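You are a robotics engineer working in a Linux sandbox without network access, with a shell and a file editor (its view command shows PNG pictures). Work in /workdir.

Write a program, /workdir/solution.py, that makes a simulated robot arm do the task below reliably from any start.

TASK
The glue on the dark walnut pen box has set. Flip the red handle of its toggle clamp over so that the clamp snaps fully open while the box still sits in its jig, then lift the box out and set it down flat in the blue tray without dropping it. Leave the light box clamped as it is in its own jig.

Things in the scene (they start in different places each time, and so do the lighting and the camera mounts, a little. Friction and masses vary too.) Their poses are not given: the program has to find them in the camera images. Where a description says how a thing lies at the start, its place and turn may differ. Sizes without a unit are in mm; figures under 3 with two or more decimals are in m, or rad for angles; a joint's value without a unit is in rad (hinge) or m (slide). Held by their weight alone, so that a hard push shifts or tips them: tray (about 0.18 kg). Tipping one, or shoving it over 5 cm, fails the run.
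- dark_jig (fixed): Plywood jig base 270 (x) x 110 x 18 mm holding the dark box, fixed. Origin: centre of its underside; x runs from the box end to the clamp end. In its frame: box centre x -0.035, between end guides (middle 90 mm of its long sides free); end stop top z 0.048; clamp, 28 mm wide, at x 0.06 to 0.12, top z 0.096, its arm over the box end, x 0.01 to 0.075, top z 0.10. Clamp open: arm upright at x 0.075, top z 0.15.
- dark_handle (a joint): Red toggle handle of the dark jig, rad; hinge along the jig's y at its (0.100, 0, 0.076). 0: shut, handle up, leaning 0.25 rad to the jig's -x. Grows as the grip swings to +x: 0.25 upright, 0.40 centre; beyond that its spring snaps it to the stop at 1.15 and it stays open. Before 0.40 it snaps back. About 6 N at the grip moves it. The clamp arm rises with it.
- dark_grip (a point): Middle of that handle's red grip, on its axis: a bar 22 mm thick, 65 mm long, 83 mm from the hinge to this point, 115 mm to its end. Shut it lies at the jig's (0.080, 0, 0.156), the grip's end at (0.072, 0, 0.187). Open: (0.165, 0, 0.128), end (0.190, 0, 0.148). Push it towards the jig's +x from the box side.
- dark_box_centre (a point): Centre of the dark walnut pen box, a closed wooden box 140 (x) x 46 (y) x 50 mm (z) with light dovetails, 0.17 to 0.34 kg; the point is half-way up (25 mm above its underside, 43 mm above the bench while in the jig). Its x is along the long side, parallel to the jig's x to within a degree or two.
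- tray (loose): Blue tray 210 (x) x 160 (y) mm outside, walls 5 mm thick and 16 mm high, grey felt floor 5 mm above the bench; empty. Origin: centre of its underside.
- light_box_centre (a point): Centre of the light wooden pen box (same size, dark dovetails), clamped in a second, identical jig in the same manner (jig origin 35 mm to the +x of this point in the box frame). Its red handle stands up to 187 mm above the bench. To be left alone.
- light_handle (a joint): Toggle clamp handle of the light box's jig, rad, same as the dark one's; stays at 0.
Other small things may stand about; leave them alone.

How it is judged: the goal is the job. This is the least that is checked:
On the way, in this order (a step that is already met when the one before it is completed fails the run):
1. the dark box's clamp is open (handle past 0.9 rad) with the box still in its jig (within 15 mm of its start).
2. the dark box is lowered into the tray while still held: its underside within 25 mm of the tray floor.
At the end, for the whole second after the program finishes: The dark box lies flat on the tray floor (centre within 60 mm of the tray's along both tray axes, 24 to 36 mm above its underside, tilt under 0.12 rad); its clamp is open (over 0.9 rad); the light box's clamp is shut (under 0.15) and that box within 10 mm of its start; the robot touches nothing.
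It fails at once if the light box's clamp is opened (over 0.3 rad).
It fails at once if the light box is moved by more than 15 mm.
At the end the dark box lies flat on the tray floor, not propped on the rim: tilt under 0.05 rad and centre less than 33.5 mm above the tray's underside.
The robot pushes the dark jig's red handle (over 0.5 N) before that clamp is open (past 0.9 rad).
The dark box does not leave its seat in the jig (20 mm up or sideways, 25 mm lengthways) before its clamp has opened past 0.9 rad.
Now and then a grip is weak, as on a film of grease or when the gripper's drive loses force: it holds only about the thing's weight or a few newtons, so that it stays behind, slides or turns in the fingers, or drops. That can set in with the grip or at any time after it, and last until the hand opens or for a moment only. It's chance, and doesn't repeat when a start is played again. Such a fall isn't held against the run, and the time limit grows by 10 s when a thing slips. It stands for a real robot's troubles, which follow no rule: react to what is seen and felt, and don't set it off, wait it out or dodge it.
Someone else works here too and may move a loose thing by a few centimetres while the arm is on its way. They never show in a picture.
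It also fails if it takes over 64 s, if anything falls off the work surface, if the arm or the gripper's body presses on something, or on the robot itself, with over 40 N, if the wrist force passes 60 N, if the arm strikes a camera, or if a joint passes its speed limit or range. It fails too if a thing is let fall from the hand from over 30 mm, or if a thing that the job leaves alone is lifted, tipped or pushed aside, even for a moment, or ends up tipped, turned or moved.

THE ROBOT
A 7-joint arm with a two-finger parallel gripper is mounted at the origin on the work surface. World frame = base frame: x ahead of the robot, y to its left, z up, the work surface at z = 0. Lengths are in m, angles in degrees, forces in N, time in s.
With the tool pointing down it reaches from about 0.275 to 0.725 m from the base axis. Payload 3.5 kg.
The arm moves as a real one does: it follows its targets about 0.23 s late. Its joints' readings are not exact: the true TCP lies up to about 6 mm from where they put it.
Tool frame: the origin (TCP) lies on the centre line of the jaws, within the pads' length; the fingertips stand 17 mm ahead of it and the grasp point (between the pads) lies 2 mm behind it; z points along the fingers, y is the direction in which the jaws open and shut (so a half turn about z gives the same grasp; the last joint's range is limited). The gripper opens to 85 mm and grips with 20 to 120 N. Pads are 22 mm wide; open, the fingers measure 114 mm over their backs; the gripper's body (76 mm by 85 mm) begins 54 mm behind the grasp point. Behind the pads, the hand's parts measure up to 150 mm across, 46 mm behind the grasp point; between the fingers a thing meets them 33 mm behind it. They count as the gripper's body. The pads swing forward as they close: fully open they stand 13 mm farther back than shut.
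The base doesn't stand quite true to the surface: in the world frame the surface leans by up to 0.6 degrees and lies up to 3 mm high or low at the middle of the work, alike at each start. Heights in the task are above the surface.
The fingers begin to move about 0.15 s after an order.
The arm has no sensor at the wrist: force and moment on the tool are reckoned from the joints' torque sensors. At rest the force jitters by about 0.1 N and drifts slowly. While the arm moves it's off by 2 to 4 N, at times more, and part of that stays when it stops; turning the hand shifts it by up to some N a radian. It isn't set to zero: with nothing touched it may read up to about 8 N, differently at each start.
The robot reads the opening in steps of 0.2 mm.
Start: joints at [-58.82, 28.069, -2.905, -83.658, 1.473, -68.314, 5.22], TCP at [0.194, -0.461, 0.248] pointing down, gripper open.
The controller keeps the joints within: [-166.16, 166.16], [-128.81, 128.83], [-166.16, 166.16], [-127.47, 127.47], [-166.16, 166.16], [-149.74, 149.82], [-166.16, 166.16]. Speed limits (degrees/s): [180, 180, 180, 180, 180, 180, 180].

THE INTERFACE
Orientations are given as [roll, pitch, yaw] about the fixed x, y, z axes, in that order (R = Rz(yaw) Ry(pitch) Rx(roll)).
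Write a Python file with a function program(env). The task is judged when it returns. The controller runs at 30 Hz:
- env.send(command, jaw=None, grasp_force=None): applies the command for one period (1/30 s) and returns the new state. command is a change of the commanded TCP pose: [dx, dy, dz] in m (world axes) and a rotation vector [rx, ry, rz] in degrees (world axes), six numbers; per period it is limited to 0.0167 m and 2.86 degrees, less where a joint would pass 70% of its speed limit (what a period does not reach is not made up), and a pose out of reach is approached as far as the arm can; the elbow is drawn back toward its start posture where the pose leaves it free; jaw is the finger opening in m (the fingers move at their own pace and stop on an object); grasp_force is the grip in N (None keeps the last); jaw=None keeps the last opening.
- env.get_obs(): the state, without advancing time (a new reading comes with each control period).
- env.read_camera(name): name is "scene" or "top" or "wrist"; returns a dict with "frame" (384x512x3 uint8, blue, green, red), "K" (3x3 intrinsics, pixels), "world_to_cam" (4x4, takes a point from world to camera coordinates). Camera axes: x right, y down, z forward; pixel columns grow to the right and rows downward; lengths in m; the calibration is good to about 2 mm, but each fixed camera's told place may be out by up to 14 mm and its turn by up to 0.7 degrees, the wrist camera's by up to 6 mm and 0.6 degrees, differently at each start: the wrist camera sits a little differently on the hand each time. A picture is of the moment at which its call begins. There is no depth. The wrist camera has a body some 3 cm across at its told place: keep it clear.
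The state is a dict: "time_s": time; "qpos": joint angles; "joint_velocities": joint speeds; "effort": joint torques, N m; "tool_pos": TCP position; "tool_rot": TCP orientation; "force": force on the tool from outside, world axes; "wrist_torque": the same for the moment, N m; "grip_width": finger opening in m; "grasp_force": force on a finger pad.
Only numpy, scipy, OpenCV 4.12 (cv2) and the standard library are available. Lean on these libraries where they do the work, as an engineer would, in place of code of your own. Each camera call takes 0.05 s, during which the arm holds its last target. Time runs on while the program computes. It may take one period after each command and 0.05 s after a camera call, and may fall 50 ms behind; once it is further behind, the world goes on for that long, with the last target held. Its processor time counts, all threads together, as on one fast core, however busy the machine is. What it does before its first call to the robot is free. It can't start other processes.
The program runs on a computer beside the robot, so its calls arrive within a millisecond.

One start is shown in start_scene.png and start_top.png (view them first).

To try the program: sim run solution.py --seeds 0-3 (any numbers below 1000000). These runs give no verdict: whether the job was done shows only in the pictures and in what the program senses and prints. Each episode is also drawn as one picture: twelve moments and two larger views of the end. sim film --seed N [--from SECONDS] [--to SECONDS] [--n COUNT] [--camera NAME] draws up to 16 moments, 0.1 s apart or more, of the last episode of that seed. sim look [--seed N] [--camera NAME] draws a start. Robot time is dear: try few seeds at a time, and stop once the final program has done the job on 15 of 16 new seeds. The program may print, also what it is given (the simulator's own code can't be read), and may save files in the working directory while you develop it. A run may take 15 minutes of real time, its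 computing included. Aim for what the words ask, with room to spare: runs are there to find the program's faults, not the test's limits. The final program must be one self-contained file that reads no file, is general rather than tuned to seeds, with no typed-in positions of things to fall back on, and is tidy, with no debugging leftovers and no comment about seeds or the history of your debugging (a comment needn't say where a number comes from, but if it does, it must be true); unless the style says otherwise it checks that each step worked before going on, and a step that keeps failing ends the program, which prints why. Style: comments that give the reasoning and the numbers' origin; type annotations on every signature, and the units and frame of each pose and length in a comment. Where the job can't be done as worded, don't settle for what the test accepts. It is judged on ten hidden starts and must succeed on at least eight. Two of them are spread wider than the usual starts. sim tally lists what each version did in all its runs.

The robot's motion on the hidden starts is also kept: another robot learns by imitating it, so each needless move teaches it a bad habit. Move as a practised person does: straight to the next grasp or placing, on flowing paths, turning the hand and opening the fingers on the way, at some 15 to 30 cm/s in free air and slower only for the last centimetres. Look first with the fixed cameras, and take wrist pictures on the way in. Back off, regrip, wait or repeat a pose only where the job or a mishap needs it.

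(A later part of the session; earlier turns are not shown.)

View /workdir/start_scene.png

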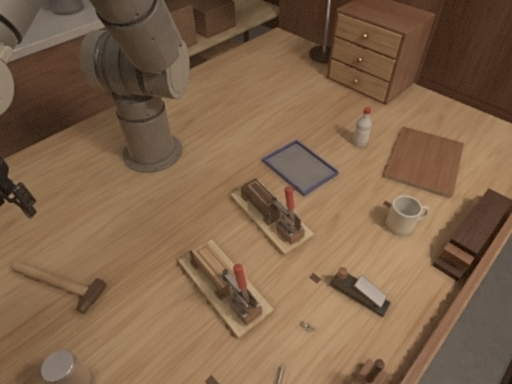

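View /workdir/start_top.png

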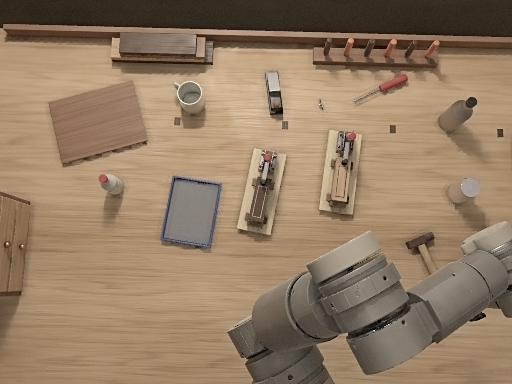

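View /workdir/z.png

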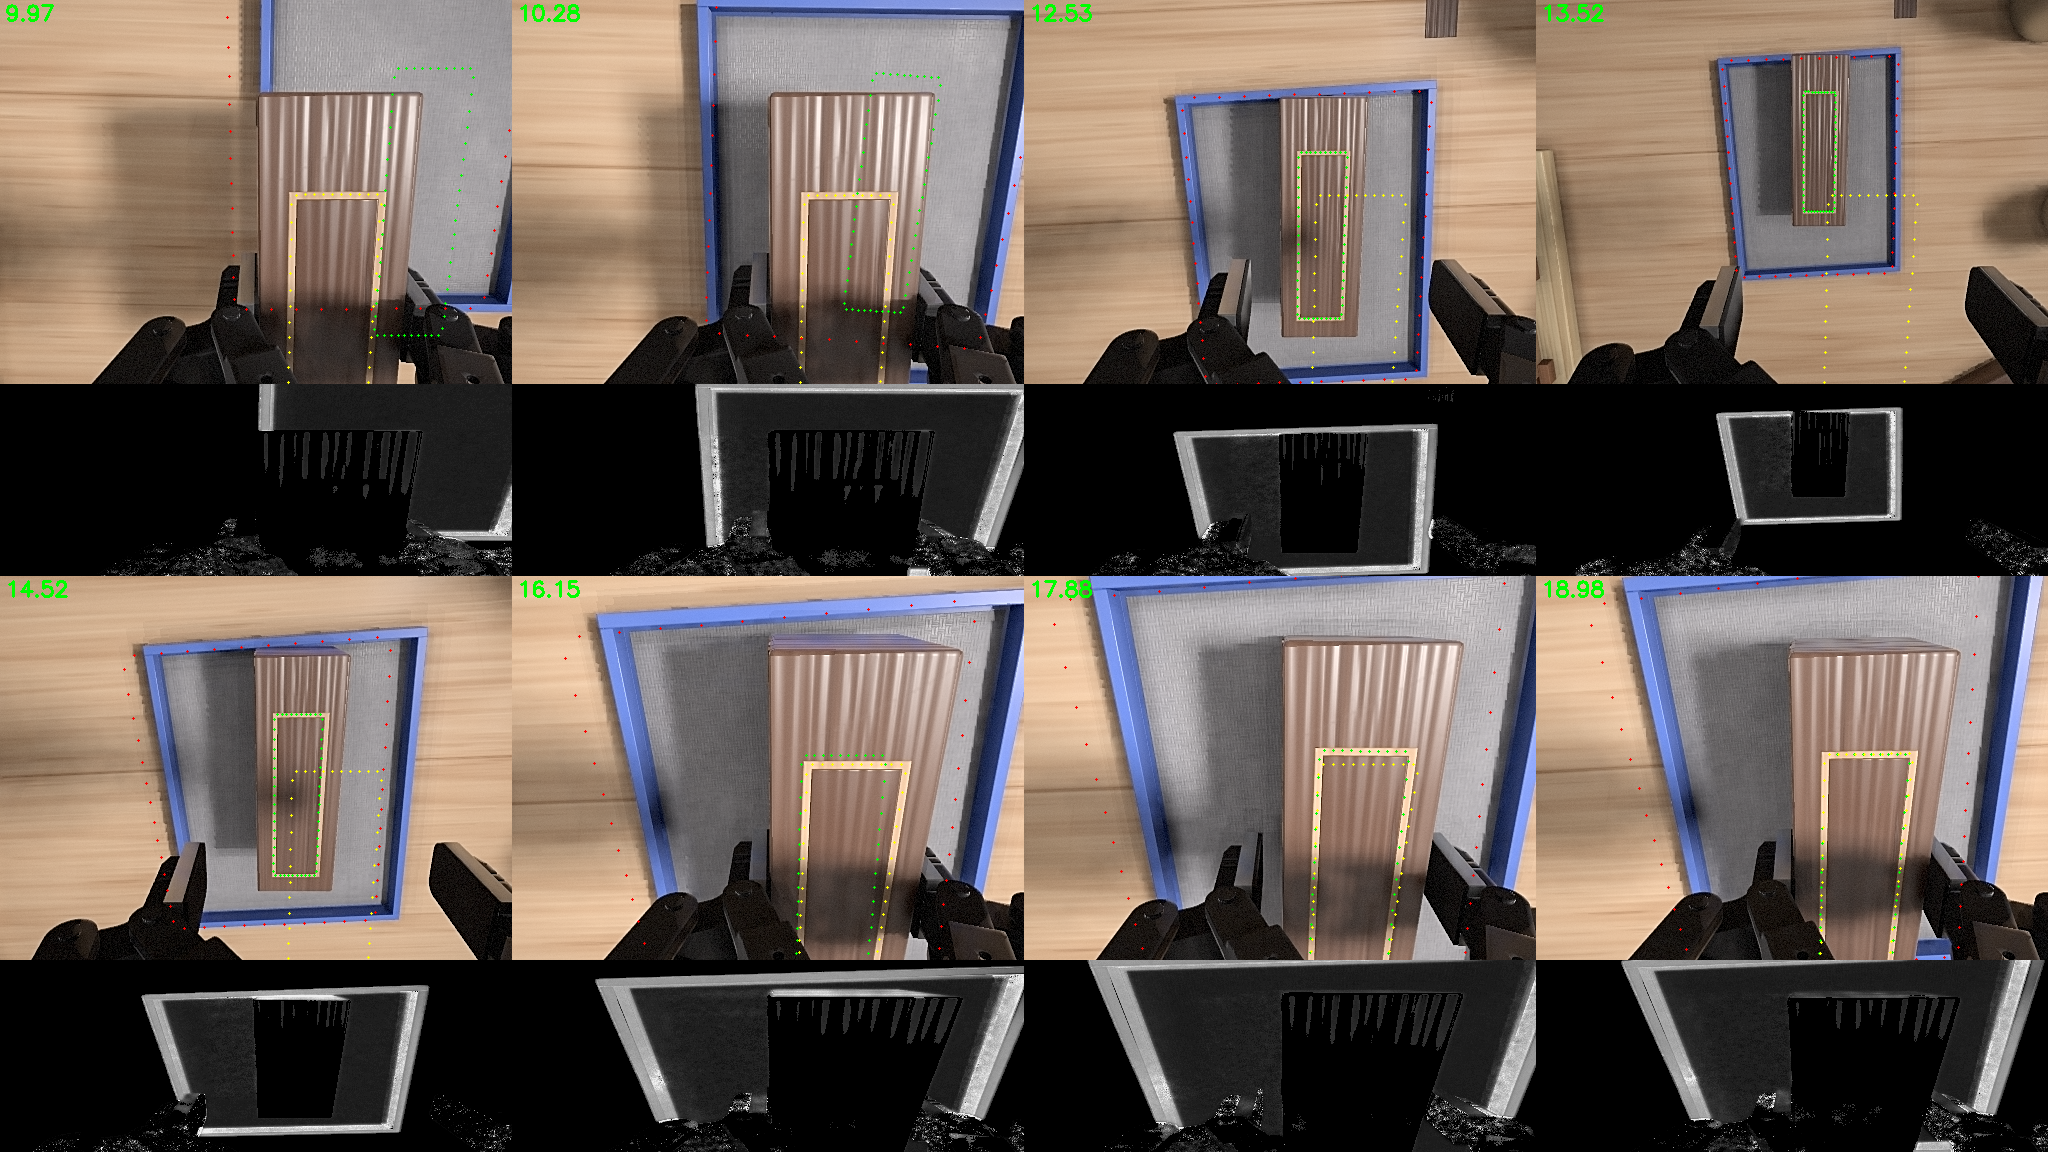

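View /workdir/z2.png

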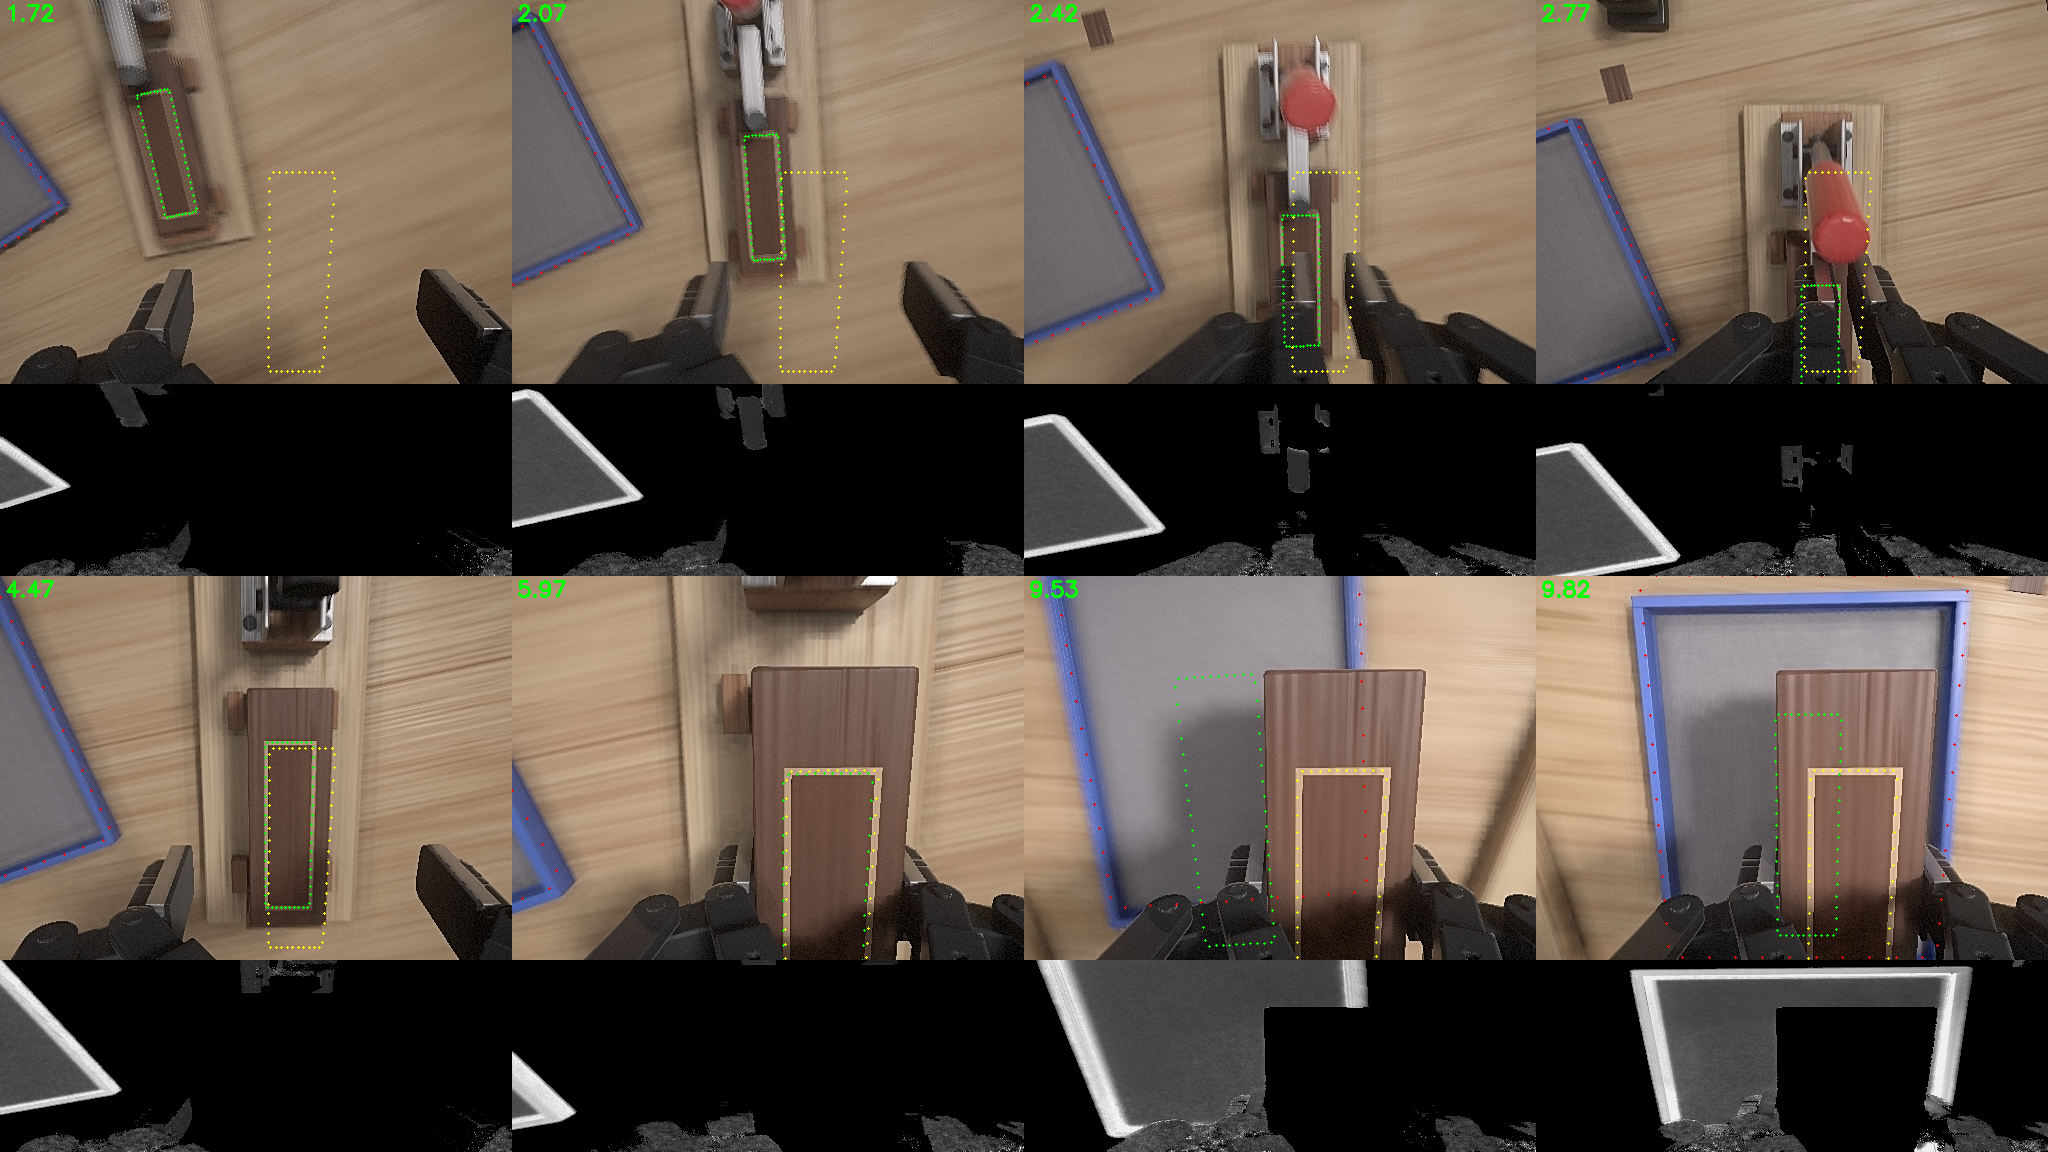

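```bash
cd /workdir; cp solution.py bak1.py; sed -n 86,392p solution.py
```

```bash
cd /workdir; sed -n '392,$p' solution.py | sed -n '165,440p'
```

```bash
cd /workdir; sed -n '392,$p' solution.py | sed -n '440,$p'
```

```text
# ---------------------------------------------------------------------------------- pictures

LOG_LEVELS = np.log(np.arange(256, dtype=np.float32) + 4)  # the 4 tames the noise near black


class View:
    """One picture with its camera.

    The channels are logarithms taken relative to the bench's colour, so that they hardly depend
    on the lighting.
    """

    def __init__(self, shot: dict[str, Any], correction: Pose, bench: Array | None) -> None:
        """`correction` takes a true world point to where the told calibration puts it.

        `bench` is the bench's log colour; None takes this picture's median for it.
        """
        self.world_to_cam = np.asarray(shot["world_to_cam"]) @ correction
        self.projection = np.asarray(shot["K"]) @ self.world_to_cam[:3]
        self.log = cv2.LUT(shot["frame"], LOG_LEVELS)
        self.bench = np.median(self.log[::8, ::8], axis=(0, 1)) if bench is None else bench

    def mix(self, blue: float, green: float, red: float) -> Array:
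        weights = np.float32([blue, green, red])
        return cv2.transform(self.log, weights[None]) - weights @ self.bench

    @cached_property
    def light(self) -> Array:
        return self.mix(0.2, 0.5, 0.3)

    @cached_property
    def purple(self) -> Array:
        """Near 0 for wood and greys, high for both the red grips and the blue rim."""
        return self.mix(1, -2, 1)

    @cached_property
    def blue(self) -> Array:
        return self.mix(1, -0.5, -0.5)

    @cached_property
    def grip(self) -> Array:
        """1 on red plastic, else 0."""
        return np.float32((self.purple > 0.15) & (self.mix(0, -1, 1) > 0.2))

    @cached_property
    def rim(self) -> Array:
        """High on the tray's blue rim, low on its felt, 0 on wood and red plastic."""
        return np.clip(self.purple, 0, 0.4) * (self.blue > 0.2)

    @cached_property
    def stripes(self) -> Array:
        """High within 6 pixels of a thin light line on a dark ground."""
        ground = cv2.morphologyEx(self.light, cv2.MORPH_OPEN, np.ones((7, 7), np.uint8))
        lines = np.clip(self.light - ground - 0.2, 0, 0.3) * ((ground < -0.2) & (self.light > -0.7))
        return cv2.dilate(lines, cv2.getStructuringElement(cv2.MORPH_ELLIPSE, (13, 13)))

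    def pixels(self, frames: Array, points: Array) -> tuple[Array, Array]:
        """Columns and rows (n, k) of k points (m) given in each of n poses."""
        matrices = np.float32(self.projection @ frames.reshape(-1, 4, 4)).transpose(1, 0, 2)
        points = np.float32(np.c_[points, np.ones(len(points))])
        u, v, depth = (matrices.reshape(-1, 4) @ points.T).reshape(3, -1, len(points))
        depth = np.maximum(depth, 1e-3)
        return u / depth, v / depth

    def probe(self, channel: str, frames: Array, points: Array) -> Array:
        """The channel's values (n, k) at those points; NaN outside the picture."""
        return cv2.remap(getattr(self, channel), *self.pixels(frames, points), cv2.INTER_LINEAR,
                         borderMode=cv2.BORDER_CONSTANT, borderValue=np.nan)

    def on_level(self, pixels: Array, height: float) -> Array:
        """World points (n, 3; m) at which the rays through pixels (n, 2) reach z = height."""
        to_plane = np.linalg.inv(np.c_[self.projection[:, :2],
                                       self.projection[:, 2:] @ [height, 1]])
        flat = cv2.perspectiveTransform(np.float64(pixels)[None], to_plane)[0]
        return np.c_[flat, np.full(len(flat), height)]


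@dataclass(frozen=True)
class Outline:
    """Straight lines or edges of a thing, sampled in its own frame (m)."""

    points: Array
    along: Array      # unit tangents
    across: Array     # unit vectors that point off the feature, outwards
    channel: str
    kind: str         # "light line", "dark line", "dark inside", or "edge" of either sign
    gap: float        # m from the feature to where its surroundings are sampled
    contrast: float   # step in the channel that earns a point its full score

    def score(self, view: View, frames: Array) -> Array:
        """Share (0 to 1) of the outline that the picture bears out, for each pose."""
        side = self.gap * self.across
        inner, on, outer = np.split(view.probe(self.channel, frames, np.vstack(
            [self.points - side, self.points, self.points + side])), 3, axis=1)
        if self.kind == "light line":
            step = on - np.maximum(inner, outer)
        elif self.kind == "dark line":
            step = np.minimum(inner, outer) - on
        else:
            step = outer - inner if self.kind == "dark inside" else np.abs(outer - inner)
        return np.minimum(np.fmax(step / self.contrast, 0), 1).mean(axis=1)

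    def fit(self, view: View, start: Pose, spread: Vector) -> tuple[Pose, float]:
        """Sub-pixel pose near `start`, and the share of the points that agree with it.

        For light lines and dark insides. `spread` is the doubt about `start` along (m) and about
        (rad) its own axes; it settles whatever the picture leaves open.
        """
        ticks = 12  # samples a gap
        offsets = np.arange(-2 * ticks, 2 * ticks + 1) * self.gap / ticks
        spread = np.asarray(spread)
        step = np.zeros(6)
        for _ in range(2):
            frame = start @ nudges(step[None] * spread)[0]
            rungs = self.points[:, None] + offsets[:, None] * self.across[:, None]
            profiles = view.probe(self.channel, frame, rungs.reshape(-1, 3)).reshape(len(rungs), -1)
            sigma = 0.4 * ticks
            if self.kind == "light line":
                strength = -gaussian_filter1d(profiles, sigma, order=2, mode="nearest") * sigma**2
            else:
                strength = gaussian_filter1d(profiles, sigma, order=1, mode="nearest") * sigma
            strength = np.nan_to_num(strength)
            seen = strength.max(axis=1) > 0.3 * self.contrast
            if seen.sum() < 8:
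                return start, 0.0
            points = self.points[seen]
            found = np.vstack(view.pixels(frame, rungs[seen, strength[seen].argmax(axis=1)]))
            du, dv = (np.vstack(view.pixels(frame, points + 0.005 * self.along[seen]))
                      - np.vstack(view.pixels(frame, points)))
            normal = np.array([-dv, du]) / np.hypot(du, dv)
            to_pixels = view.projection @ start

            def misfit(trial: Array) -> Array:
                shift, turn = np.split(trial * spread, 2)
                u, v, depth = apply(to_pixels, points @ cv2.Rodrigues(turn)[0].T + shift).T
                errors = ((np.array([u, v]) / depth - found) * normal).sum(axis=0)  # pixels
                # Saturating the errors keeps grain and hidden stretches from pulling the fit.
                return np.r_[2 * errors / (1 + errors**2) ** 0.35, trial]

            solution = least_squares(misfit, step, method="lm", xtol=1e-3, ftol=1e-3)
            step = solution.x
        agreeing = np.abs(solution.fun[:-6]) < 1.6  # about a pixel
        return start @ nudges(step[None] * spread)[0], agreeing.sum() / len(self.points)


def strokes(segments: Sequence[tuple[Vector, Vector, Vector, int]]) -> tuple[Array, Array, Array]:
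    """Points, tangents and normals along segments of (start, end, outward, number of points)."""
    rows = []
    for start, end, outward, count in segments:
        way = np.subtract(end, start)
        rows += [(start + way * (i + 0.5) / count, way / np.linalg.norm(way), outward)
                 for i in range(count)]
    points, along, across = np.array(rows).transpose(1, 0, 2)
    return points, along, across


def rectangle(back: float, front: float, half_width: float, z: float, on_side: int,
              on_end: int) -> tuple[Array, Array, Array]:
    """Strokes round a level rectangle (m, the thing's frame), so many points a side and an end."""
    sides = [((back, s * half_width, z), (front, s * half_width, z), (0, s, 0), on_side)
             for s in (-1, 1)]
    ends = [((x, -half_width, z), (x, half_width, z), (s, 0, 0), on_end)
            for x, s in ((back, -1), (front, 1))]
    return strokes(sides + ends)


def climb(score: Callable[[Array], Array], starts: Array, steps: Sequence[Array],
          tries: int = 1) -> tuple[Pose, float]:
    """Best pose and its score: the best few `starts`, each improved over ever finer grids."""
    results = []
    scores = score(starts)
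    for index in np.argsort(-scores)[:tries]:
        best, value = starts[index], scores[index]
        for step in steps:
            trials = best @ step
            values = score(trials)
            if values.max() > value:
                best, value = trials[values.argmax()], values.max()
        results.append((best, float(value)))
    return max(results, key=lambda result: result[1])


# ---------------------------------------------------------------------------------- the things

BOX_HALF = np.array([0.070, 0.023, 0.025])   # m, box frame
BOX_CORNERS = BOX_HALF * np.array(list(product((-1, 1), repeat=3)))
BOX_IN_JIG = pose((-0.035, 0, 0.043))        # box frame to jig frame
JIG_IN_BOX = np.linalg.inv(BOX_IN_JIG)
TRAY_FLOOR = 0.005                           # m above the tray's underside

# The lid's inlay is a line 2.4 mm wide. Its middle, as measured in wrist pictures, runs from
# x = -58 to 40 mm and along y = +-13 mm (box frame). From the fixed cameras it is under a pixel
# wide and smeared, hence their wider gap.
INLAY_PLACE = (-0.058, 0.040, 0.013, BOX_HALF[2])
INLAY_CENTRE = pose((-0.009, 0, BOX_HALF[2]))  # box frame
FAR_INLAY = Outline(*rectangle(*INLAY_PLACE, 12, 4), "light", "light line", 0.005, 0.1)
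LIGHT_BOX_INLAY = Outline(*rectangle(*INLAY_PLACE, 12, 4), "light", "dark line", 0.005, 0.1)
# Only the short ends fix the box lengthways, so they get more than their share of the points.
INLAY = Outline(*rectangle(*INLAY_PLACE, 18, 10), "light", "light line", 0.003, 0.25)
INLAY_ENDS = Outline(*rectangle(*INLAY_PLACE, 0, 10), "light", "light line", 0.003, 0.25)
JIG_BASE = Outline(*rectangle(-0.135, 0.135, 0.055, 0.018, 14, 6), "light", "edge", 0.003, 0.15)
TRAY_RIM = Outline(*rectangle(-0.1025, 0.1025, 0.0775, 0.014, 14, 10),
                   "rim", "light line", 0.014, 0.15)


def planar_steps(*sizes: float) -> list[Array]:
    """3x3x3 grids in x, y and yaw; each size is the shift (m) of the ends of a 0.25 m thing."""
    return [grid(x=(s, s), y=(s, s), rz=(8 * s, 8 * s)) for s in sizes]


FINE_STEPS = planar_steps(0.003, 0.003, 0.0015, 0.0015, 0.0008)
TRAY_STEPS = planar_steps(0.006, 0.006, 0.003, 0.003, 0.0015)
TRAY_SHIFTS = grid(x=(0.06, 0.006), y=(0.06, 0.006))
TRAY_MOVES = grid(x=(0.063, 0.007), y=(0.063, 0.007), rz=(0.2, 0.1))
# A jig about its grip: every heading, and 6 mm of doubt about the grip's place.
ABOUT_GRIP = grid(x=(0.006, 0.006), y=(0.006, 0.006), rz=(np.pi, 0.035)) @ pose((-0.078, 0, 0))


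def jig_candidates(view: View) -> Iterator[tuple[Pose, float, float]]:
    """For each red spot in reach: the best jig pose under it, with its dark and light scores."""
    def scores(jigs: Array) -> Array:
        boxes = jigs @ BOX_IN_JIG
        return JIG_BASE.score(view, jigs) * np.array(
            [FAR_INLAY.score(view, boxes), LIGHT_BOX_INLAY.score(view, boxes)])

    _, _, stats, centres = cv2.connectedComponentsWithStats(np.uint8(view.grip))
    # What is seen of a grip has its middle about 0.165 m up.
    for area, (x, y, _) in zip(stats[1:, cv2.CC_STAT_AREA], view.on_level(centres, 0.165)[1:]):
        if 15 < area < 900 and 0.3 < np.hypot(x, y) < 0.9:
            jig, _ = climb(lambda jigs: scores(jigs).max(axis=0), pose((x, y, 0)) @ ABOUT_GRIP,
                           FINE_STEPS, tries=3)
            yield jig, *scores(jig[None])[:, 0]


def find_tray(view: View) -> tuple[Pose, float]:
    """The tray anywhere in the picture, with its score, from the bluest connected patch."""
    _, labels = cv2.connectedComponents(np.uint8(view.rim > 0.12))
    weights = np.bincount(labels.ravel(), np.maximum(view.rim.ravel() - 0.12, 0))
    rows, columns = np.nonzero(labels == weights.argmax())
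    points = view.on_level(np.c_[columns, rows], 0.014)
    (x, y), _, degrees = cv2.minAreaRect(np.float32(points[:, :2]))
    # Either side may be the long one, and a partly hidden rim has its middle elsewhere.
    starts = np.vstack([pose((x, y, 0), np.radians(degrees + turn)) @ TRAY_SHIFTS
                        for turn in (0, 90)])
    return climb(lambda trays: TRAY_RIM.score(view, trays), starts, TRAY_STEPS, tries=3)


def fit_lid(view: View, starts: Array, spread: Vector) -> Pose | None:
    """The dark box's pose from its inlay, searched from `starts`; None if it is not there."""
    rough, _ = climb(lambda boxes: INLAY.score(view, boxes), starts, FINE_STEPS[2:])
    box, share = INLAY.fit(view, rough, spread)
    # In the hand only the front half of the inlay is in view, with one of its two ends.
    return box if share > 0.4 and INLAY_ENDS.score(view, box)[0] > 0.3 else None


def find_fallen_box(view: View, near: Vector) -> Pose | None:
    """The dark box, lid up but perhaps propped, within 0.135 m of the point `near` (m, world)."""
    # Rough places for the inlay's centre, taken to be at the height of a box on the bench.
    inlays = (pose((near[0], near[1], 0.055))
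              @ grid(x=(0.135, 0.009), y=(0.135, 0.009), rz=(np.pi / 2, 0.13)))
    to_box = np.linalg.inv(INLAY_CENTRE)
    scores = np.nan_to_num(view.probe("stripes", inlays @ to_box, FAR_INLAY.points)).mean(axis=1)
    eye = np.linalg.inv(view.world_to_cam)[:3, 3]
    wobble = grid(x=(0.012, 0.003), y=(0.008, 0.002), rz=(0.09, 0.03)) @ to_box
    roughs = []
    for _ in range(3):
        inlay = inlays[scores.argmax()]
        scores[np.linalg.norm(inlays[:, :3, 3] - inlay[:3, 3], axis=1) < 0.03] = 0
        # It may lie higher up along the same ray, on a rim or a jig, and slope either way.
        for share, pitch in product((0.0, 0.1, 0.2), (0.0, -0.3, 0.3)):
            centre = pose(share * (eye - inlay[:3, 3])) @ inlay @ pose(pitch=pitch)
            roughs.append(climb(lambda boxes: INLAY.score(view, boxes), centre @ wobble, []))
    fits = [INLAY.fit(view, rough, (0.02, 0.02, 0.03, 0.05, 0.2, 0.1))[0]
            for rough, _ in sorted(roughs, key=lambda rough: -rough[1])[:5]]
    box = max(fits, key=lambda fit: INLAY.score(view, fit)[0] - 0.1 * tilt(fit))
    if INLAY.score(view, box)[0] < 0.55:
        return None
    # The inlay looks the same both ways round, but the lid reaches 30 mm beyond its front end
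    # and only 12 mm beyond the other.
    both = np.array([box, box @ INLAY_CENTRE @ pose(yaw=np.pi) @ to_box])
    patch = np.array(list(product((-0.004, 0, 0.004), (-0.015, -0.005, 0.005, 0.015), [0.025])))
    unlike = sum(np.abs(np.median(view.probe(channel, both, patch + (0.061, 0, 0)), axis=1)
                        - np.median(view.probe(channel, box, patch * (8, 0.5, 1)))) * weight
                 for channel, weight in (("light", 1), ("blue", 3)))
    return both[np.nan_to_num(unlike, nan=0.3).argmin()]


def wrist_mount_error(view: View, tool: Pose, opening: float) -> Pose | None:
    """Where the open fingers seem to be, in the told tool frame; None if they are not made out.

    The told mount may be 6 mm out, but a box between guides has to be taken dead centre. The
    dark pads' inner edges lie at known places in the tool frame, so their shift in the picture is
    the mount's error. Open, the tips stand 17 - 13 = 4 mm ahead of the TCP.
    """
    tip, half = 0.004, 0.011
    segments = []
    for side in (-1, 1):
        y, inwards = side * opening / 2, (0, -side, 0)
        segments += [((-0.007, y, tip), (0.007, y, tip), inwards, 9),
                     ((-half, y, tip - 0.004), (-half, y, tip - 0.020), inwards, 11)]
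    pads = Outline(*strokes(segments), "light", "dark inside", 0.001, 0.4)
    starts = tool @ grid(x=(0.007, 0.0014), y=(0.008, 0.001), z=(0.007, 0.0014))
    rough, _ = climb(lambda tools: pads.score(view, tools), starts, [])
    seen, share = pads.fit(view, rough, (0.004, 0.004, 0.004, 0.002, 0.002, 0.002))
    return np.linalg.inv(tool) @ seen if share > 0.7 else None
```

```text
    result[:, :3, :3] = Rotation.from_rotvec(s * turn).as_matrix() @ start[:3, :3]
    result[:, :3, 3] = (1 - s) ** 2 * start[:3, 3] + 2 * s * (1 - s) * pull + s**2 * end[:3, 3]
    return result


def at_height(frame: Pose, height: float) -> Pose:
    """The same pose with its origin at z = height (m, world)."""
    return pose((0, 0, height - frame[2, 3])) @ frame


def round_base(start: Pose, end: Pose) -> list[Leg]:
    """Legs towards `end`, bowed outwards just enough to stay within reach."""
    middle = (start[:3, 3] + end[:3, 3]) / 2
    outwards = middle * (1, 1, 0) / np.linalg.norm(middle[:2])
    shares = np.linspace(0, 1, 2 + int(distance(start, end) / 0.05))[1:-1]
    for bow in np.arange(0, 0.4, 0.02):
        way = curve(start, middle + bow * outwards, end, shares)
        if overreach(way) <= overreach(end):
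            break
    return [Leg(tool, FREE_SPEED, 0.06) for tool in way]


# ---------------------------------------------------------------------------------- the job

OPEN_JAW = 0.085     # m
PUSH_JAW = 0.008     # m; the gap widens the pushing face to 23 mm and centres the round grip
RELEASE_JAW = 0.070  # m; clear of the box with the fingers' backs well inside the tray
JAM_FORCE = 25.0     # N; the handle needs 6, and 40 fails the run
TOUCH_FORCE = 6.0    # N; the reading is off by 2 to 4 N in motion

LEAST_FACING = -0.6  # the last joint turns the camera up to about 130 degrees from outwards

LAID_IN_TRAY = pose((0, 0, TRAY_FLOOR + BOX_HALF[2]))  # the box's centre, tray frame
GRASP_POINT = pose((0, 0, 0.004))  # box frame; at the centre of mass, so that nothing twists

# Where to search for the lid (box frame), and how far a fit may stray (m and rad).
NO_DOUBT = grid()
SMALL_DOUBT = grid(x=(0.02, 0.002), y=(0.008, 0.002), rz=(0.035, 0.035))
LARGE_DOUBT = grid(x=(0.036, 0.002), y=(0.036, 0.002), rz=(0.035, 0.035))
SLID_IN_HAND = grid(x=(0.021, 0.003), z=(0.018, 0.003), ry=(0.48, 0.08)) @ pose((0, 0, -0.014))
LEVEL_SPREAD = (0.01, 0.01, 0.008, 0.005, 0.005, 0.05)
HELD_SPREAD = (0.01, 0.002, 0.01, 0.005, 0.1, 0.02)  # the pads leave it x, z and pitch
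FREE_SPREAD = (0.01, 0.01, 0.01, 0.05, 0.1, 0.05)

# TCP positions in the jig frame (m). Pushing, the fingertips pass at z = 0.165: midway between
# the rising clamp arm (0.15) and the grip's end (0.187). They meet the grip at x = 0.05 and
# leave it at about 0.6 rad, well past the centre at 0.40.
OVER_BOX = pose((-0.045, 0, 0.235))
BEFORE_GRIP = pose((0.025, 0, 0.183))
PAST_CENTRE = pose((0.110, 0, 0.183))
CLEAR_OF_CLAMP = pose((-0.025, 0, 0.178))
# Points 98 and 106 mm up the grip's axis with the handle at its stop (0.9 rad past upright).
# Seen from above they are only covered in red from about 0.95 rad on.
OPEN_GRIP = np.array([(0.100 + r * np.sin(0.9), y, 0.076 + r * np.cos(0.9))
                      for r in (0.098, 0.106) for y in (-0.004, 0, 0.004)])


def hand(lean: float) -> Pose:
    """The tool's turn in the frame of a jig or box: pointing down, jaws across it, camera on its
    +x side, and the fingers leaning `lean` rad that way."""
    return pose(pitch=-lean, roll=np.pi)


def easy_hand(places: Sequence[Pose], liked: float) -> Pose:
    """The `hand` with the lean (rad) nearest to `liked` that has all these places in reach."""
    return hand(min(np.arange(-0.06, 0.35, 0.02), key=lambda lean: (
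        overreach(np.array(places) @ hand(lean)) + 0.01 * abs(lean - liked))))


def columns(*blocks: tuple[float, float, float, float]) -> Array:
    """Points (x, y, top z; m, jig frame) covering blocks of (x from, x to, half width, top z)."""
    return np.array([(x, y, top) for back, front, half_width, top in blocks
                     for x in np.linspace(back, front, round((front - back) / 0.025) + 2)
                     for y in (-half_width, half_width)])


SHUT_JIG = columns((-0.135, 0.135, 0.055, 0.018), (-0.115, 0.035, 0.025, 0.068),
                   (0.01, 0.12, 0.016, 0.10), (0.06, 0.095, 0.011, 0.19))
OPEN_JIG = columns((-0.135, 0.135, 0.055, 0.018), (-0.115, -0.105, 0.02, 0.048),
                   (0.06, 0.12, 0.016, 0.10), (0.06, 0.085, 0.008, 0.15), (0.13, 0.2, 0.011, 0.16))


# The hand as balls (x, y, z, radius; m, tool frame): open fingers, knuckles, body, camera, wrist.
HAND_BALLS = np.array([(0, 0.047, 0, 0.012), (0, -0.047, 0, 0.012), (0, 0.052, -0.055, 0.023),
                       (0, -0.052, -0.055, 0.023), (0, 0, -0.095, 0.05),
                       (0.08, -0.022, -0.125, 0.025), (0, 0, -0.2, 0.06)])


def facing(tool: Pose) -> float:
    """Cosine of the angle between the tool's camera side and the way out from the base."""
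    return float(np.cos(heading(tool) - np.arctan2(tool[1, 3], tool[0, 3])))


def lay_in_tray(box: Pose, tray: Pose, hold: Pose) -> Pose:
    """The box's turn in the tray: along it, by the lesser turn that the last joint allows."""
    lay = pose(yaw=0.0 if box[:2, 0] @ tray[:2, 0] > 0 else np.pi)
    return lay if facing(tray @ lay @ hold) > LEAST_FACING else lay @ pose(yaw=np.pi)


def carry_plan(start: Pose, end: Pose, hold: Pose, obstacles: Array) -> Array:
    """Box poses (n, 4, 4) that lead from above `start` to above `end`, round or over the jigs.

    `hold` is the tool's pose in the box frame and `obstacles` are world points (x, y, top z).
    """
    a, b = start[:3, 3], end[:3, 3]
    sideways = np.cross((0, 0, 1), b - a) / max(distance(start, end), 1e-9)
    shares = np.linspace(0, 1, 3 + int(distance(start, end) / 0.02))
    tops = obstacles[:, 2]
    half_widths = np.where(tops > 0.11, 0.075, BOX_HALF[1])  # the hand's, for what reaches it
    plans = []
    for part, bow in product((0.5, 0.15, 0.85), np.arange(-7, 8) * 0.05):
        boxes = curve(start, a + part * (b - a) + bow * sideways, end, shares)
        places = boxes[:, :2, 3]
        # Each obstacle's gap to the outline of box and hand, all along the way.
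        local = np.abs((obstacles[:, :2] - places[:, None]) @ boxes[:, :2, :2])
        gaps = np.hypot(np.maximum(local[..., 0] - BOX_HALF[0], 0),
                        np.maximum(local[..., 1] - half_widths, 0))
        # Keep 35 mm from what is not flown over, or as far as at the ends, where the box has
        # to be anyway. Fly 42 mm above the rest and the tray's rim: the fingers reach 36 mm down
        # the box, and must not be caught by it if it falls. What it starts between is left by 25.
        over = gaps < np.minimum(0.035, np.minimum(gaps[0], gaps[-1]) - 0.003)
        beside = (gaps[0] < 0.035) & (tops < a[2] + BOX_HALF[2])
        needed = np.maximum((tops * (over & ~beside)).max(axis=1), b[2] + 0.016) + 0.042
        needed[0] = max(needed[0], tops[beside].max(initial=a[2] - BOX_HALF[2]) + 0.025)
        # One arch, the hull of what is needed, whose flanks are no steeper than 45 degrees.
        run = np.r_[0, np.cumsum(np.linalg.norm(np.diff(places, axis=0), axis=1))]
        ramps = (needed - np.abs(run - run[:, None])).max(axis=1)
        outline = np.float32(np.c_[np.r_[run, run[-1], 0], np.r_[ramps, 0, 0]])
        corners = np.unique(cv2.convexHull(outline, returnPoints=False))[:-2]
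        heights = np.interp(run, run[corners], ramps[corners])
        boxes[:, 2, 3] = heights + BOX_HALF[2]

        # Short and low is best. Beyond 0.68 m from the base stand the tools of the bench.
        length = heights[0] + np.hypot(np.diff(run), np.diff(heights)).sum() + heights[-1]
        strays = overreach(boxes @ hold) + max(np.hypot(*places[1:-1].T).max() - 0.68, 0.0)
        plans.append((length + heights.max() + 30 * strays + 0.01 * abs(part - 0.5), boxes))
    return min(plans, key=lambda plan: plan[0])[1]


def choose_hold(box: Pose, tray: Pose, obstacles: Array) -> Pose:
    """The tool's pose (box frame) for taking a fallen box: in reach and clear of the jigs."""
    holds = []
    for yaw, shift, lean in product((0.0, np.pi), (0.0, -0.025, 0.025), np.arange(-3, 4) * 0.11):
        # 12 mm above the centre keeps the fingertips above a rim or a jig's base.
        hold = pose((shift, 0, 0.012), yaw) @ hand(lean)
        tool = box @ hold
        if facing(tool) < LEAST_FACING:
            continue
        away = apply(tool, HAND_BALLS[:, :3])[:, None] - obstacles
        away[..., 2] = np.maximum(away[..., 2], 0)
        room = (np.linalg.norm(away, axis=2) - HAND_BALLS[:, 3:]).min()
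        laid = tray @ LAID_IN_TRAY @ lay_in_tray(box, tray, hold) @ hold
        merit = (min(room, 0.012) - overreach(np.array([tool, laid])) + 0.002 * facing(tool)
                 - 0.15 * abs(shift) - 0.01 * abs(lean))
        holds.append((merit, room, hold))
    _, room, hold = max(holds, key=lambda entry: entry[0])
    if room < -0.005:
        raise Failure("the box has fallen where the hand cannot get at it")
    return hold


class Slip(Exception):
    """The box is not, or no longer, held as it should be; the text says how."""


class Knock(Exception):
    """The carried box or the hand has met something."""


class Job:
    """The steps of the task and what is known of the scene."""

    def __init__(self, env: Any) -> None:
        self.env = env
        self.arm = Arm(env)
        self.benches: dict[str, Array] = {}
        self.tool_to_cam: Pose | None = None                      # the wrist camera's told mount
        self.pictured = self.arm.tool                             # tool at the last wrist picture
        self.mount_error = np.eye(4)                              # tool frame
        self.offsets = {"top": np.eye(4), "scene": np.eye(4)}     # the fixed cameras' errors
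        self.jig_seen: dict[str, Pose] = {}                       # dark jig, by fixed camera
        self.jig = self.light_jig = self.tray = self.box = np.eye(4)
        self.in_hand = np.eye(4)                                  # box frame to tool frame

    def look(self, camera: str) -> View:
        """A picture, with what is known of that camera's error taken out."""
        shot = self.env.read_camera(camera)
        if camera == "wrist":
            # The first picture is taken at rest. Later ones are newer than the arm's last state,
            # so the tool's pose is taken from the picture's own calibration.
            if self.tool_to_cam is None:
                self.tool_to_cam = shot["world_to_cam"] @ self.arm.tool
            self.pictured = np.linalg.inv(shot["world_to_cam"]) @ self.tool_to_cam
            correction = self.pictured @ self.mount_error @ np.linalg.inv(self.pictured)
        else:
            correction = self.offsets[camera]
        view = View(shot, correction, self.benches.get(camera))
        self.benches[camera] = view.bench
        return view

    def survey(self) -> None:
        """Find both jigs and the tray with the fixed cameras, and the wrist camera's error."""
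        views = {camera: self.look(camera) for camera in self.offsets}
        found = [(camera, *candidate) for camera, view in views.items()
                 for candidate in jig_candidates(view)]
        trays = {camera: find_tray(view) for camera, view in views.items()}

        def best_jig(kind: int, taken: Sequence[Pose]) -> dict[str, Pose]:
            """Each camera's pose of the jig whose dark (0) or light (1) score is highest."""
            best, best_total = {}, 0.3  # no clutter has scored over 0.2 in a camera
            for _, jig, _, _ in found:
                same = [(camera, other, scores[kind]) for camera, other, *scores in found
                        if distance(jig, other) < 0.07 and jig[:2, 0] @ other[:2, 0] > 0.98
                        and scores[kind] > scores[1 - kind]]
                total = sum(score for _, _, score in same)
                if total > best_total and all(distance(jig, other) > 0.09 for other in taken):
                    best, best_total = {camera: other for camera, other, _ in same}, total
            if not best:
                raise Failure(f"the {('dark', 'light')[kind]} box's jig was not found")
            return best

        self.jig_seen = best_jig(0, [])
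        light_seen = best_jig(1, list(self.jig_seen.values()))
        # The two cameras' errors are independent, so their mean is the better guess. From here
        # on each is shifted to agree with the current estimate of the dark jig.
        first = next(iter(self.jig_seen.values()))
        self.jig = pose(np.mean([jig[:3, 3] for jig in self.jig_seen.values()], axis=0),
                        heading(first))
        self.box = self.jig @ BOX_IN_JIG
        self.align_cameras()
        camera, light_jig = next(iter(light_seen.items()))
        self.light_jig = np.linalg.inv(self.offsets[camera]) @ light_jig
        camera = max(trays, key=lambda name: trays[name][1])
        if trays[camera][1] < 0.45:
            raise Failure("the tray was not found")
        self.tray = np.linalg.inv(self.offsets[camera]) @ trays[camera][0]

    def align_cameras(self) -> None:
        for camera, jig in self.jig_seen.items():
            self.offsets[camera] = pose(jig[:3, 3] - self.jig[:3, 3])

    def calibrate_wrist(self) -> bool:
        """Measure the wrist camera's error on the open fingers; False if they are not made out."""
        error = wrist_mount_error(self.look("wrist"), self.arm.tool, self.arm.opening)
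        if error is not None:
            self.mount_error = error
        return error is not None

    def fix_box(self, starts: Array, spread: Vector) -> bool:
        """Correct the resting box's pose with a wrist picture; `starts` are in the box frame."""
        box = fit_lid(self.look("wrist"), self.box @ starts, spread)
        if box is not None:
            self.box = box
        return box is not None

    def fix_jig(self, starts: Array) -> bool:
        """Place the dark jig by the box that sits in it."""
        if not self.fix_box(starts, LEVEL_SPREAD):
            return False
        self.box = pose(self.box[:3, 3], heading(self.box))
        self.jig = self.box @ JIG_IN_BOX
        return True

    def track_tray(self, view: View, least: float) -> bool:
        """Follow the tray, which someone may have moved, if `least` of its rim is in view."""
        def score(trays: Array) -> Array:
            # The slight pull to the old place holds it where the visible rim says nothing.
            moved = np.linalg.norm(trays[:, :2, 3] - self.tray[:2, 3], axis=1)
            return TRAY_RIM.score(view, trays) - 1.5 * moved

        tray, _ = climb(score, self.tray @ TRAY_MOVES, TRAY_STEPS)
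        seen = TRAY_RIM.score(view, tray)[0] > least
        if seen:
            self.tray = tray
        return seen
```

```text

    def guard(self) -> None:
        """Stop for good if the empty hand runs into something."""
        if np.linalg.norm(self.arm.felt) > JAM_FORCE:
            self.arm.halt()
            raise Failure("the hand ran into something hard")

    def open_clamp(self) -> None:
        """Go to the dark jig, fixing it on the way in, and push its handle over in one sweep."""
        arm = self.arm
        calibrated = self.calibrate_wrist()
        rough_jig = self.jig
        # A lean of 10 degrees lets the wrist camera see ahead.
        turn = easy_hand([self.jig @ OVER_BOX, self.jig @ PAST_CENTRE], 0.18)
        bow = round_base(arm.target, self.jig @ OVER_BOX @ turn)
        fixes, further, next_look = 0, 0.0, 0.0

        def route() -> list[Leg]:
            legs = bow + [Leg(self.jig @ OVER_BOX @ turn, FREE_SPEED, 0.045)]
            return legs + push() if fixes else legs

        def push() -> list[Leg]:
            return [Leg(self.jig @ BEFORE_GRIP @ turn, 0.2, 0.015),
                    Leg(self.jig @ pose((further, 0, 0)) @ PAST_CENTRE @ turn, NEAR_SPEED)]

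        for _ in arm.travel(route, within=0.005):
            self.guard()
            if arm.time < next_look or fixes == 2:
                continue
            if distance(arm.tool, self.box) < 0.11:  # the whole lid is in view from here on
                fixes += self.fix_jig(SMALL_DOUBT if fixes else LARGE_DOUBT)
                arm.jaw = PUSH_JAW if fixes else None
                next_look = arm.time + (0.35 if fixes else 0.15)
            elif not calibrated:
                calibrated = self.calibrate_wrist()
                next_look = arm.time + 0.4
        if not fixes:
            raise Failure("the wrist camera does not find the dark box where it should be")
        if not calibrated:
            print("the wrist camera could not be checked on the fingers; using its told mount")

        # What was found relative to the jig moves with its better estimate.
        shift = pose(self.jig[:3, 3] - rough_jig[:3, 3])
        self.light_jig, self.tray = shift @ self.light_jig, shift @ self.tray
        self.align_cameras()

        for _ in range(3):
            for _ in arm.hold(0.4):  # ends at once unless the spring is slow
                if np.nanmean(self.look("wrist").probe("grip", self.jig, OPEN_GRIP)) > 0.6:
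                    return
            print("the clamp did not snap open; pushing again")
            further += 0.008
            for _ in arm.travel(lambda: push()[:1]):
                self.guard()
            for _ in arm.travel(push, within=0.005):
                self.guard()
        raise Failure("the clamp does not stay open")

    def obstacles(self) -> Array:
        """Both jigs as world points (x, y, top z; m)."""
        return np.vstack([apply(self.jig, OPEN_JIG), apply(self.light_jig, SHUT_JIG)])

    def grasp(self, hold: Pose, lead_in: list[Leg]) -> None:
        """Come down on the box, checking its pose on the way, and close the fingers on it.

        `hold` is the tool's pose in the box frame. With no `lead_in` the fingers are round the
        box already.
        """
        arm = self.arm
        looked = not lead_in
        if lead_in:
            arm.jaw = OPEN_JAW

        def route() -> list[Leg]:
            above = [Leg(self.box @ pose((0, 0, 0.04)) @ hold, 0.2, 0.02)] if lead_in else []
            return lead_in + above + [Leg(self.box @ hold, NEAR_SPEED)]

        # The fingers need 0.4 s to reach the box, time enough for the last millimetres.
        for left in arm.travel(route, within=0.008):
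            if np.linalg.norm(arm.felt) > JAM_FORCE / 2:
                arm.halt()
                raise Slip("the fingers met something beside the box")
            if not looked and left < 2 and arm.tool[2, 3] < self.box[2, 3] + 0.10:
                self.fix_box(SMALL_DOUBT, LEVEL_SPREAD)
                looked = True

        arm.jaw = 0.0
        arm.step()
        self.track_tray(self.look("scene"), 0.4)  # the fingers are on their way meanwhile
        before = np.inf
        for _ in arm.hold(0.9):
            if arm.opening < 0.052 and before - arm.opening < 0.001 and arm.firm:
                break
            before = arm.opening
        if abs(arm.opening - 2 * BOX_HALF[1]) > 0.005:
            raise Slip(f"the fingers closed to {arm.opening * 1000:.0f} mm, not on the box")
        if not arm.firm:
            raise Slip("the grip is weak")
        self.in_hand = np.linalg.inv(arm.tool) @ self.box

    def check_hold(self) -> tuple[View, float]:
        """Measure the box in the hand; the picture, and how far (m) its corners have slid.

        If the lid is not made out, nothing is learnt and the slide is given as 0.
        """
        view = self.look("wrist")
        expected = self.pictured @ self.in_hand
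        starts = NO_DOUBT if INLAY.score(view, expected)[0] > 0.4 else SLID_IN_HAND
        box = fit_lid(view, expected @ starts, HELD_SPREAD)
        if box is None:
            return view, 0.0
        self.in_hand = np.linalg.inv(self.pictured) @ box
        return view, float(np.linalg.norm(
            apply(box, BOX_CORNERS) - apply(expected, BOX_CORNERS), axis=1).max())

    def carry(self, resting: bool) -> None:
        """Lift the box, take it over to the tray and lower it until it touches the floor.

        `resting` says that it starts on a support, on which it can be put back.
        """
        arm = self.arm
        grasped, rest = arm.tool, self.box
        hold = np.linalg.inv(self.in_hand)
        lay = lay_in_tray(rest, self.tray, hold)
        way = carry_plan(pose(rest[:3, 3], heading(rest)), self.tray @ lay, hold, self.obstacles())
        planned_tray = self.tray

        def route() -> list[Leg]:
            # Everything after the lift is a path for the box, however it sits in the hand.
            to_tool = np.linalg.inv(self.in_hand)
            laid = self.tray @ LAID_IN_TRAY @ lay @ to_tool
            # If the tray is moved, the path bends ever more towards its new place.
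            boxes = way.copy()
            boxes[:, :3, 3] += np.outer(np.linspace(0, 1, len(way)) ** 4,
                                        self.tray[:3, 3] - planned_tray[:3, 3])
            return [Leg(pose((0, 0, 0.02)) @ grasped, NEAR_SPEED, 0.008),
                    Leg(pose((0, 0, way[0, 2, 3] - rest[2, 3])) @ grasped, 0.18, 0.016),
                    *(Leg(tool, FREE_SPEED, 0.05) for tool in boxes[1:-1] @ to_tool),
                    Leg(boxes[-1] @ to_tool, FREE_SPEED, 0.03),
                    Leg(pose((0, 0, 0.010)) @ laid, 0.14, 0.003),
                    Leg(pose((0, 0, -0.015)) @ laid, FEEL_SPEED)]

        # One picture as the box leaves its seat, while it can still be put back; then three on
        # the way in to the tray, and one more whenever the grip is felt to falter.
        lifted, faltered, moments = not resting, False, deque(["nearing", "over", "low"])
        for left in arm.travel(route):
            self.box = arm.tool @ self.in_hand
            if arm.opening < 2 * BOX_HALF[1] - 0.003:
                arm.jaw = OPEN_JAW
                if arm.velocity[2] < 0:  # or the hand would come down on the fallen box
                    arm.halt(keep=(1, 1, -1 / 3))
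                raise Slip("the box has left the fingers")
            if not lifted:
                lifted = arm.tool[2, 3] > grasped[2, 3] + 0.012
                if lifted and (self.check_hold()[1] > 0.006 or not arm.firm):
                    self.put_back(rest)
                    raise Slip("the box slides in the fingers")
                continue
            if left < 2 and arm.felt[2] > TOUCH_FORCE:
                arm.halt()
                return
            if np.linalg.norm(arm.felt) > JAM_FORCE / 2:
                arm.halt()
                self.check_hold()
                self.box = arm.tool @ self.in_hand
                raise Knock("the carry met something")
            to_go = distance(self.box, self.tray)
            due = {"nearing": to_go < 0.17, "over": to_go < 0.06,
                   "low": left < 2 and self.box[2, 3] < self.tray[2, 3] + 0.075}
            if moments and due[moments[0]]:
                if moments.popleft() == "nearing":
                    self.track_tray(self.look("scene"), 0.4)
                else:
                    self.track_tray(self.check_hold()[0], 0.2)
            elif faltered and arm.firm:
                self.check_hold()
            faltered = not arm.firm
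        print("no touch was felt at the tray's floor")

    def put_back(self, rest: Pose) -> None:
        """Break off the lift, and lower the box to where it rested if it has come up at all."""
        arm = self.arm

        def held() -> bool:
            return arm.opening > 2 * BOX_HALF[1] - 0.003

        # No turning back yet: the fingers may be off the box by the time the arm stands.
        arm.halt(keep=0.5)
        for _ in arm.hold(0.2):
            pass
        self.check_hold()
        risen = (self.pictured @ self.in_hand)[2, 3] - rest[2, 3]
        if held() and risen > 0.004 and self.in_hand[2, 3] < 0.032:  # not by the very fingertips
            down = [Leg(pose((0, 0, -risen)) @ arm.tool, 2 * FEEL_SPEED)]
            for _ in arm.travel(lambda: down):
                if arm.felt[2] > TOUCH_FORCE or not held():
                    arm.halt()
                    break
        self.box = rest

    def let_go(self) -> None:
        """Open the fingers until they are clear of the box."""
        self.arm.jaw = RELEASE_JAW
        for _ in self.arm.hold(1.0):
            if self.arm.opening > RELEASE_JAW - 0.012:
                return
        raise Failure("the fingers do not open")

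    def leave(self) -> None:
        """Let go, rise clear of the box and check that it lies flat inside the tray."""
        self.let_go()
        self.arm.go(Leg(pose((0, 0, 0.10)) @ self.arm.target, 0.2), within=0.01)
        view = self.look("wrist")
        box = fit_lid(view, self.box @ SMALL_DOUBT, FREE_SPREAD)
        if box is None or INLAY.score(view, box)[0] < 0.8:
            box = find_fallen_box(view, self.box[:3, 3])
        if box is None:
            raise Slip("the box is not seen where it was set down")
        self.box = box
        self.track_tray(view, 0.2)
        in_tray = np.linalg.inv(self.tray) @ box
        # Inside the walls, 100 and 75 mm from the middle, nothing can prop it.
        if np.any(np.abs(apply(in_tray, BOX_CORNERS))[:, :2] > (0.100, 0.075)) or tilt(box) > 0.1:
            raise Slip("the box does not lie flat inside the tray")

    def recover(self, hold: Pose) -> tuple[Pose, list[Leg]]:
        """After a mishap: find the box again and say how to take it (as for `grasp`)."""
        arm = self.arm
        if arm.jaw == 0.0:  # the trouble came with the grip, and the box should still be there
            self.let_go()
            if self.fix_box(SMALL_DOUBT, LEVEL_SPREAD) and distance(self.box @ hold, arm.tool) < 0.015:
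                return hold, []
        arm.jaw = OPEN_JAW

        # Look from above the handles. The picture's clear part is centred 4 cm ahead of the TCP.
        spot, yaw = self.box[:3, 3], heading(arm.target)
        for ahead, aside in ((0, 0), (-0.12, 0), (0.05, 0.15), (0.05, -0.15)):
            near = pose((spot[0], spot[1], 0), yaw) @ pose((ahead, aside, 0))
            lookout = near @ OVER_BOX @ easy_hand([near @ OVER_BOX], 0.1)
            arm.go(Leg(at_height(arm.target, lookout[2, 3]), FREE_SPEED, 0.04),
                   Leg(lookout, FREE_SPEED), within=0.01)
            view = self.look("wrist")
            box = find_fallen_box(view, near[:3, 3])
            if box is not None:
                break
        else:
            raise Failure("the box is not to be seen lid up; it may have rolled over")
        self.box = box
        self.track_tray(self.look("scene"), 0.4)
        hold = choose_hold(box, self.tray, self.obstacles())
        return hold, [Leg(at_height(box @ hold, lookout[2, 3] - 0.015), FREE_SPEED, 0.025)]

    def run(self) -> None:
        self.survey()
        self.open_clamp()
        # A lean of 6 degrees keeps the wrist camera 2 cm from the raised clamp arm.
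        laid = self.tray @ LAID_IN_TRAY @ lay_in_tray(self.box, self.tray, hand(0.0))
        turn = easy_hand([self.box @ GRASP_POINT, laid @ GRASP_POINT], 0.1)
        hold = GRASP_POINT @ turn
        lead_in = [Leg(self.jig @ CLEAR_OF_CLAMP @ turn, FREE_SPEED, 0.035)]
        in_fingers = False
        for _ in range(5):
            try:
                if not in_fingers:
                    self.grasp(hold, lead_in)
                self.carry(resting=not in_fingers)
                self.leave()
                return
            except Knock as knock:
                print(f"{knock}; going on from higher up")
                in_fingers = True
            except Slip as slip:
                print(f"{slip}; taking it again")
                in_fingers = False
                hold, lead_in = self.recover(hold)
        raise Failure("five tries have not brought the box into the tray")


def program(env: Any) -> None:
    try:
        Job(env).run()
        print("done: the clamp is open and the dark box lies in the tray")
    except Failure as failure:
        print(f"stopped: {failure}")
```

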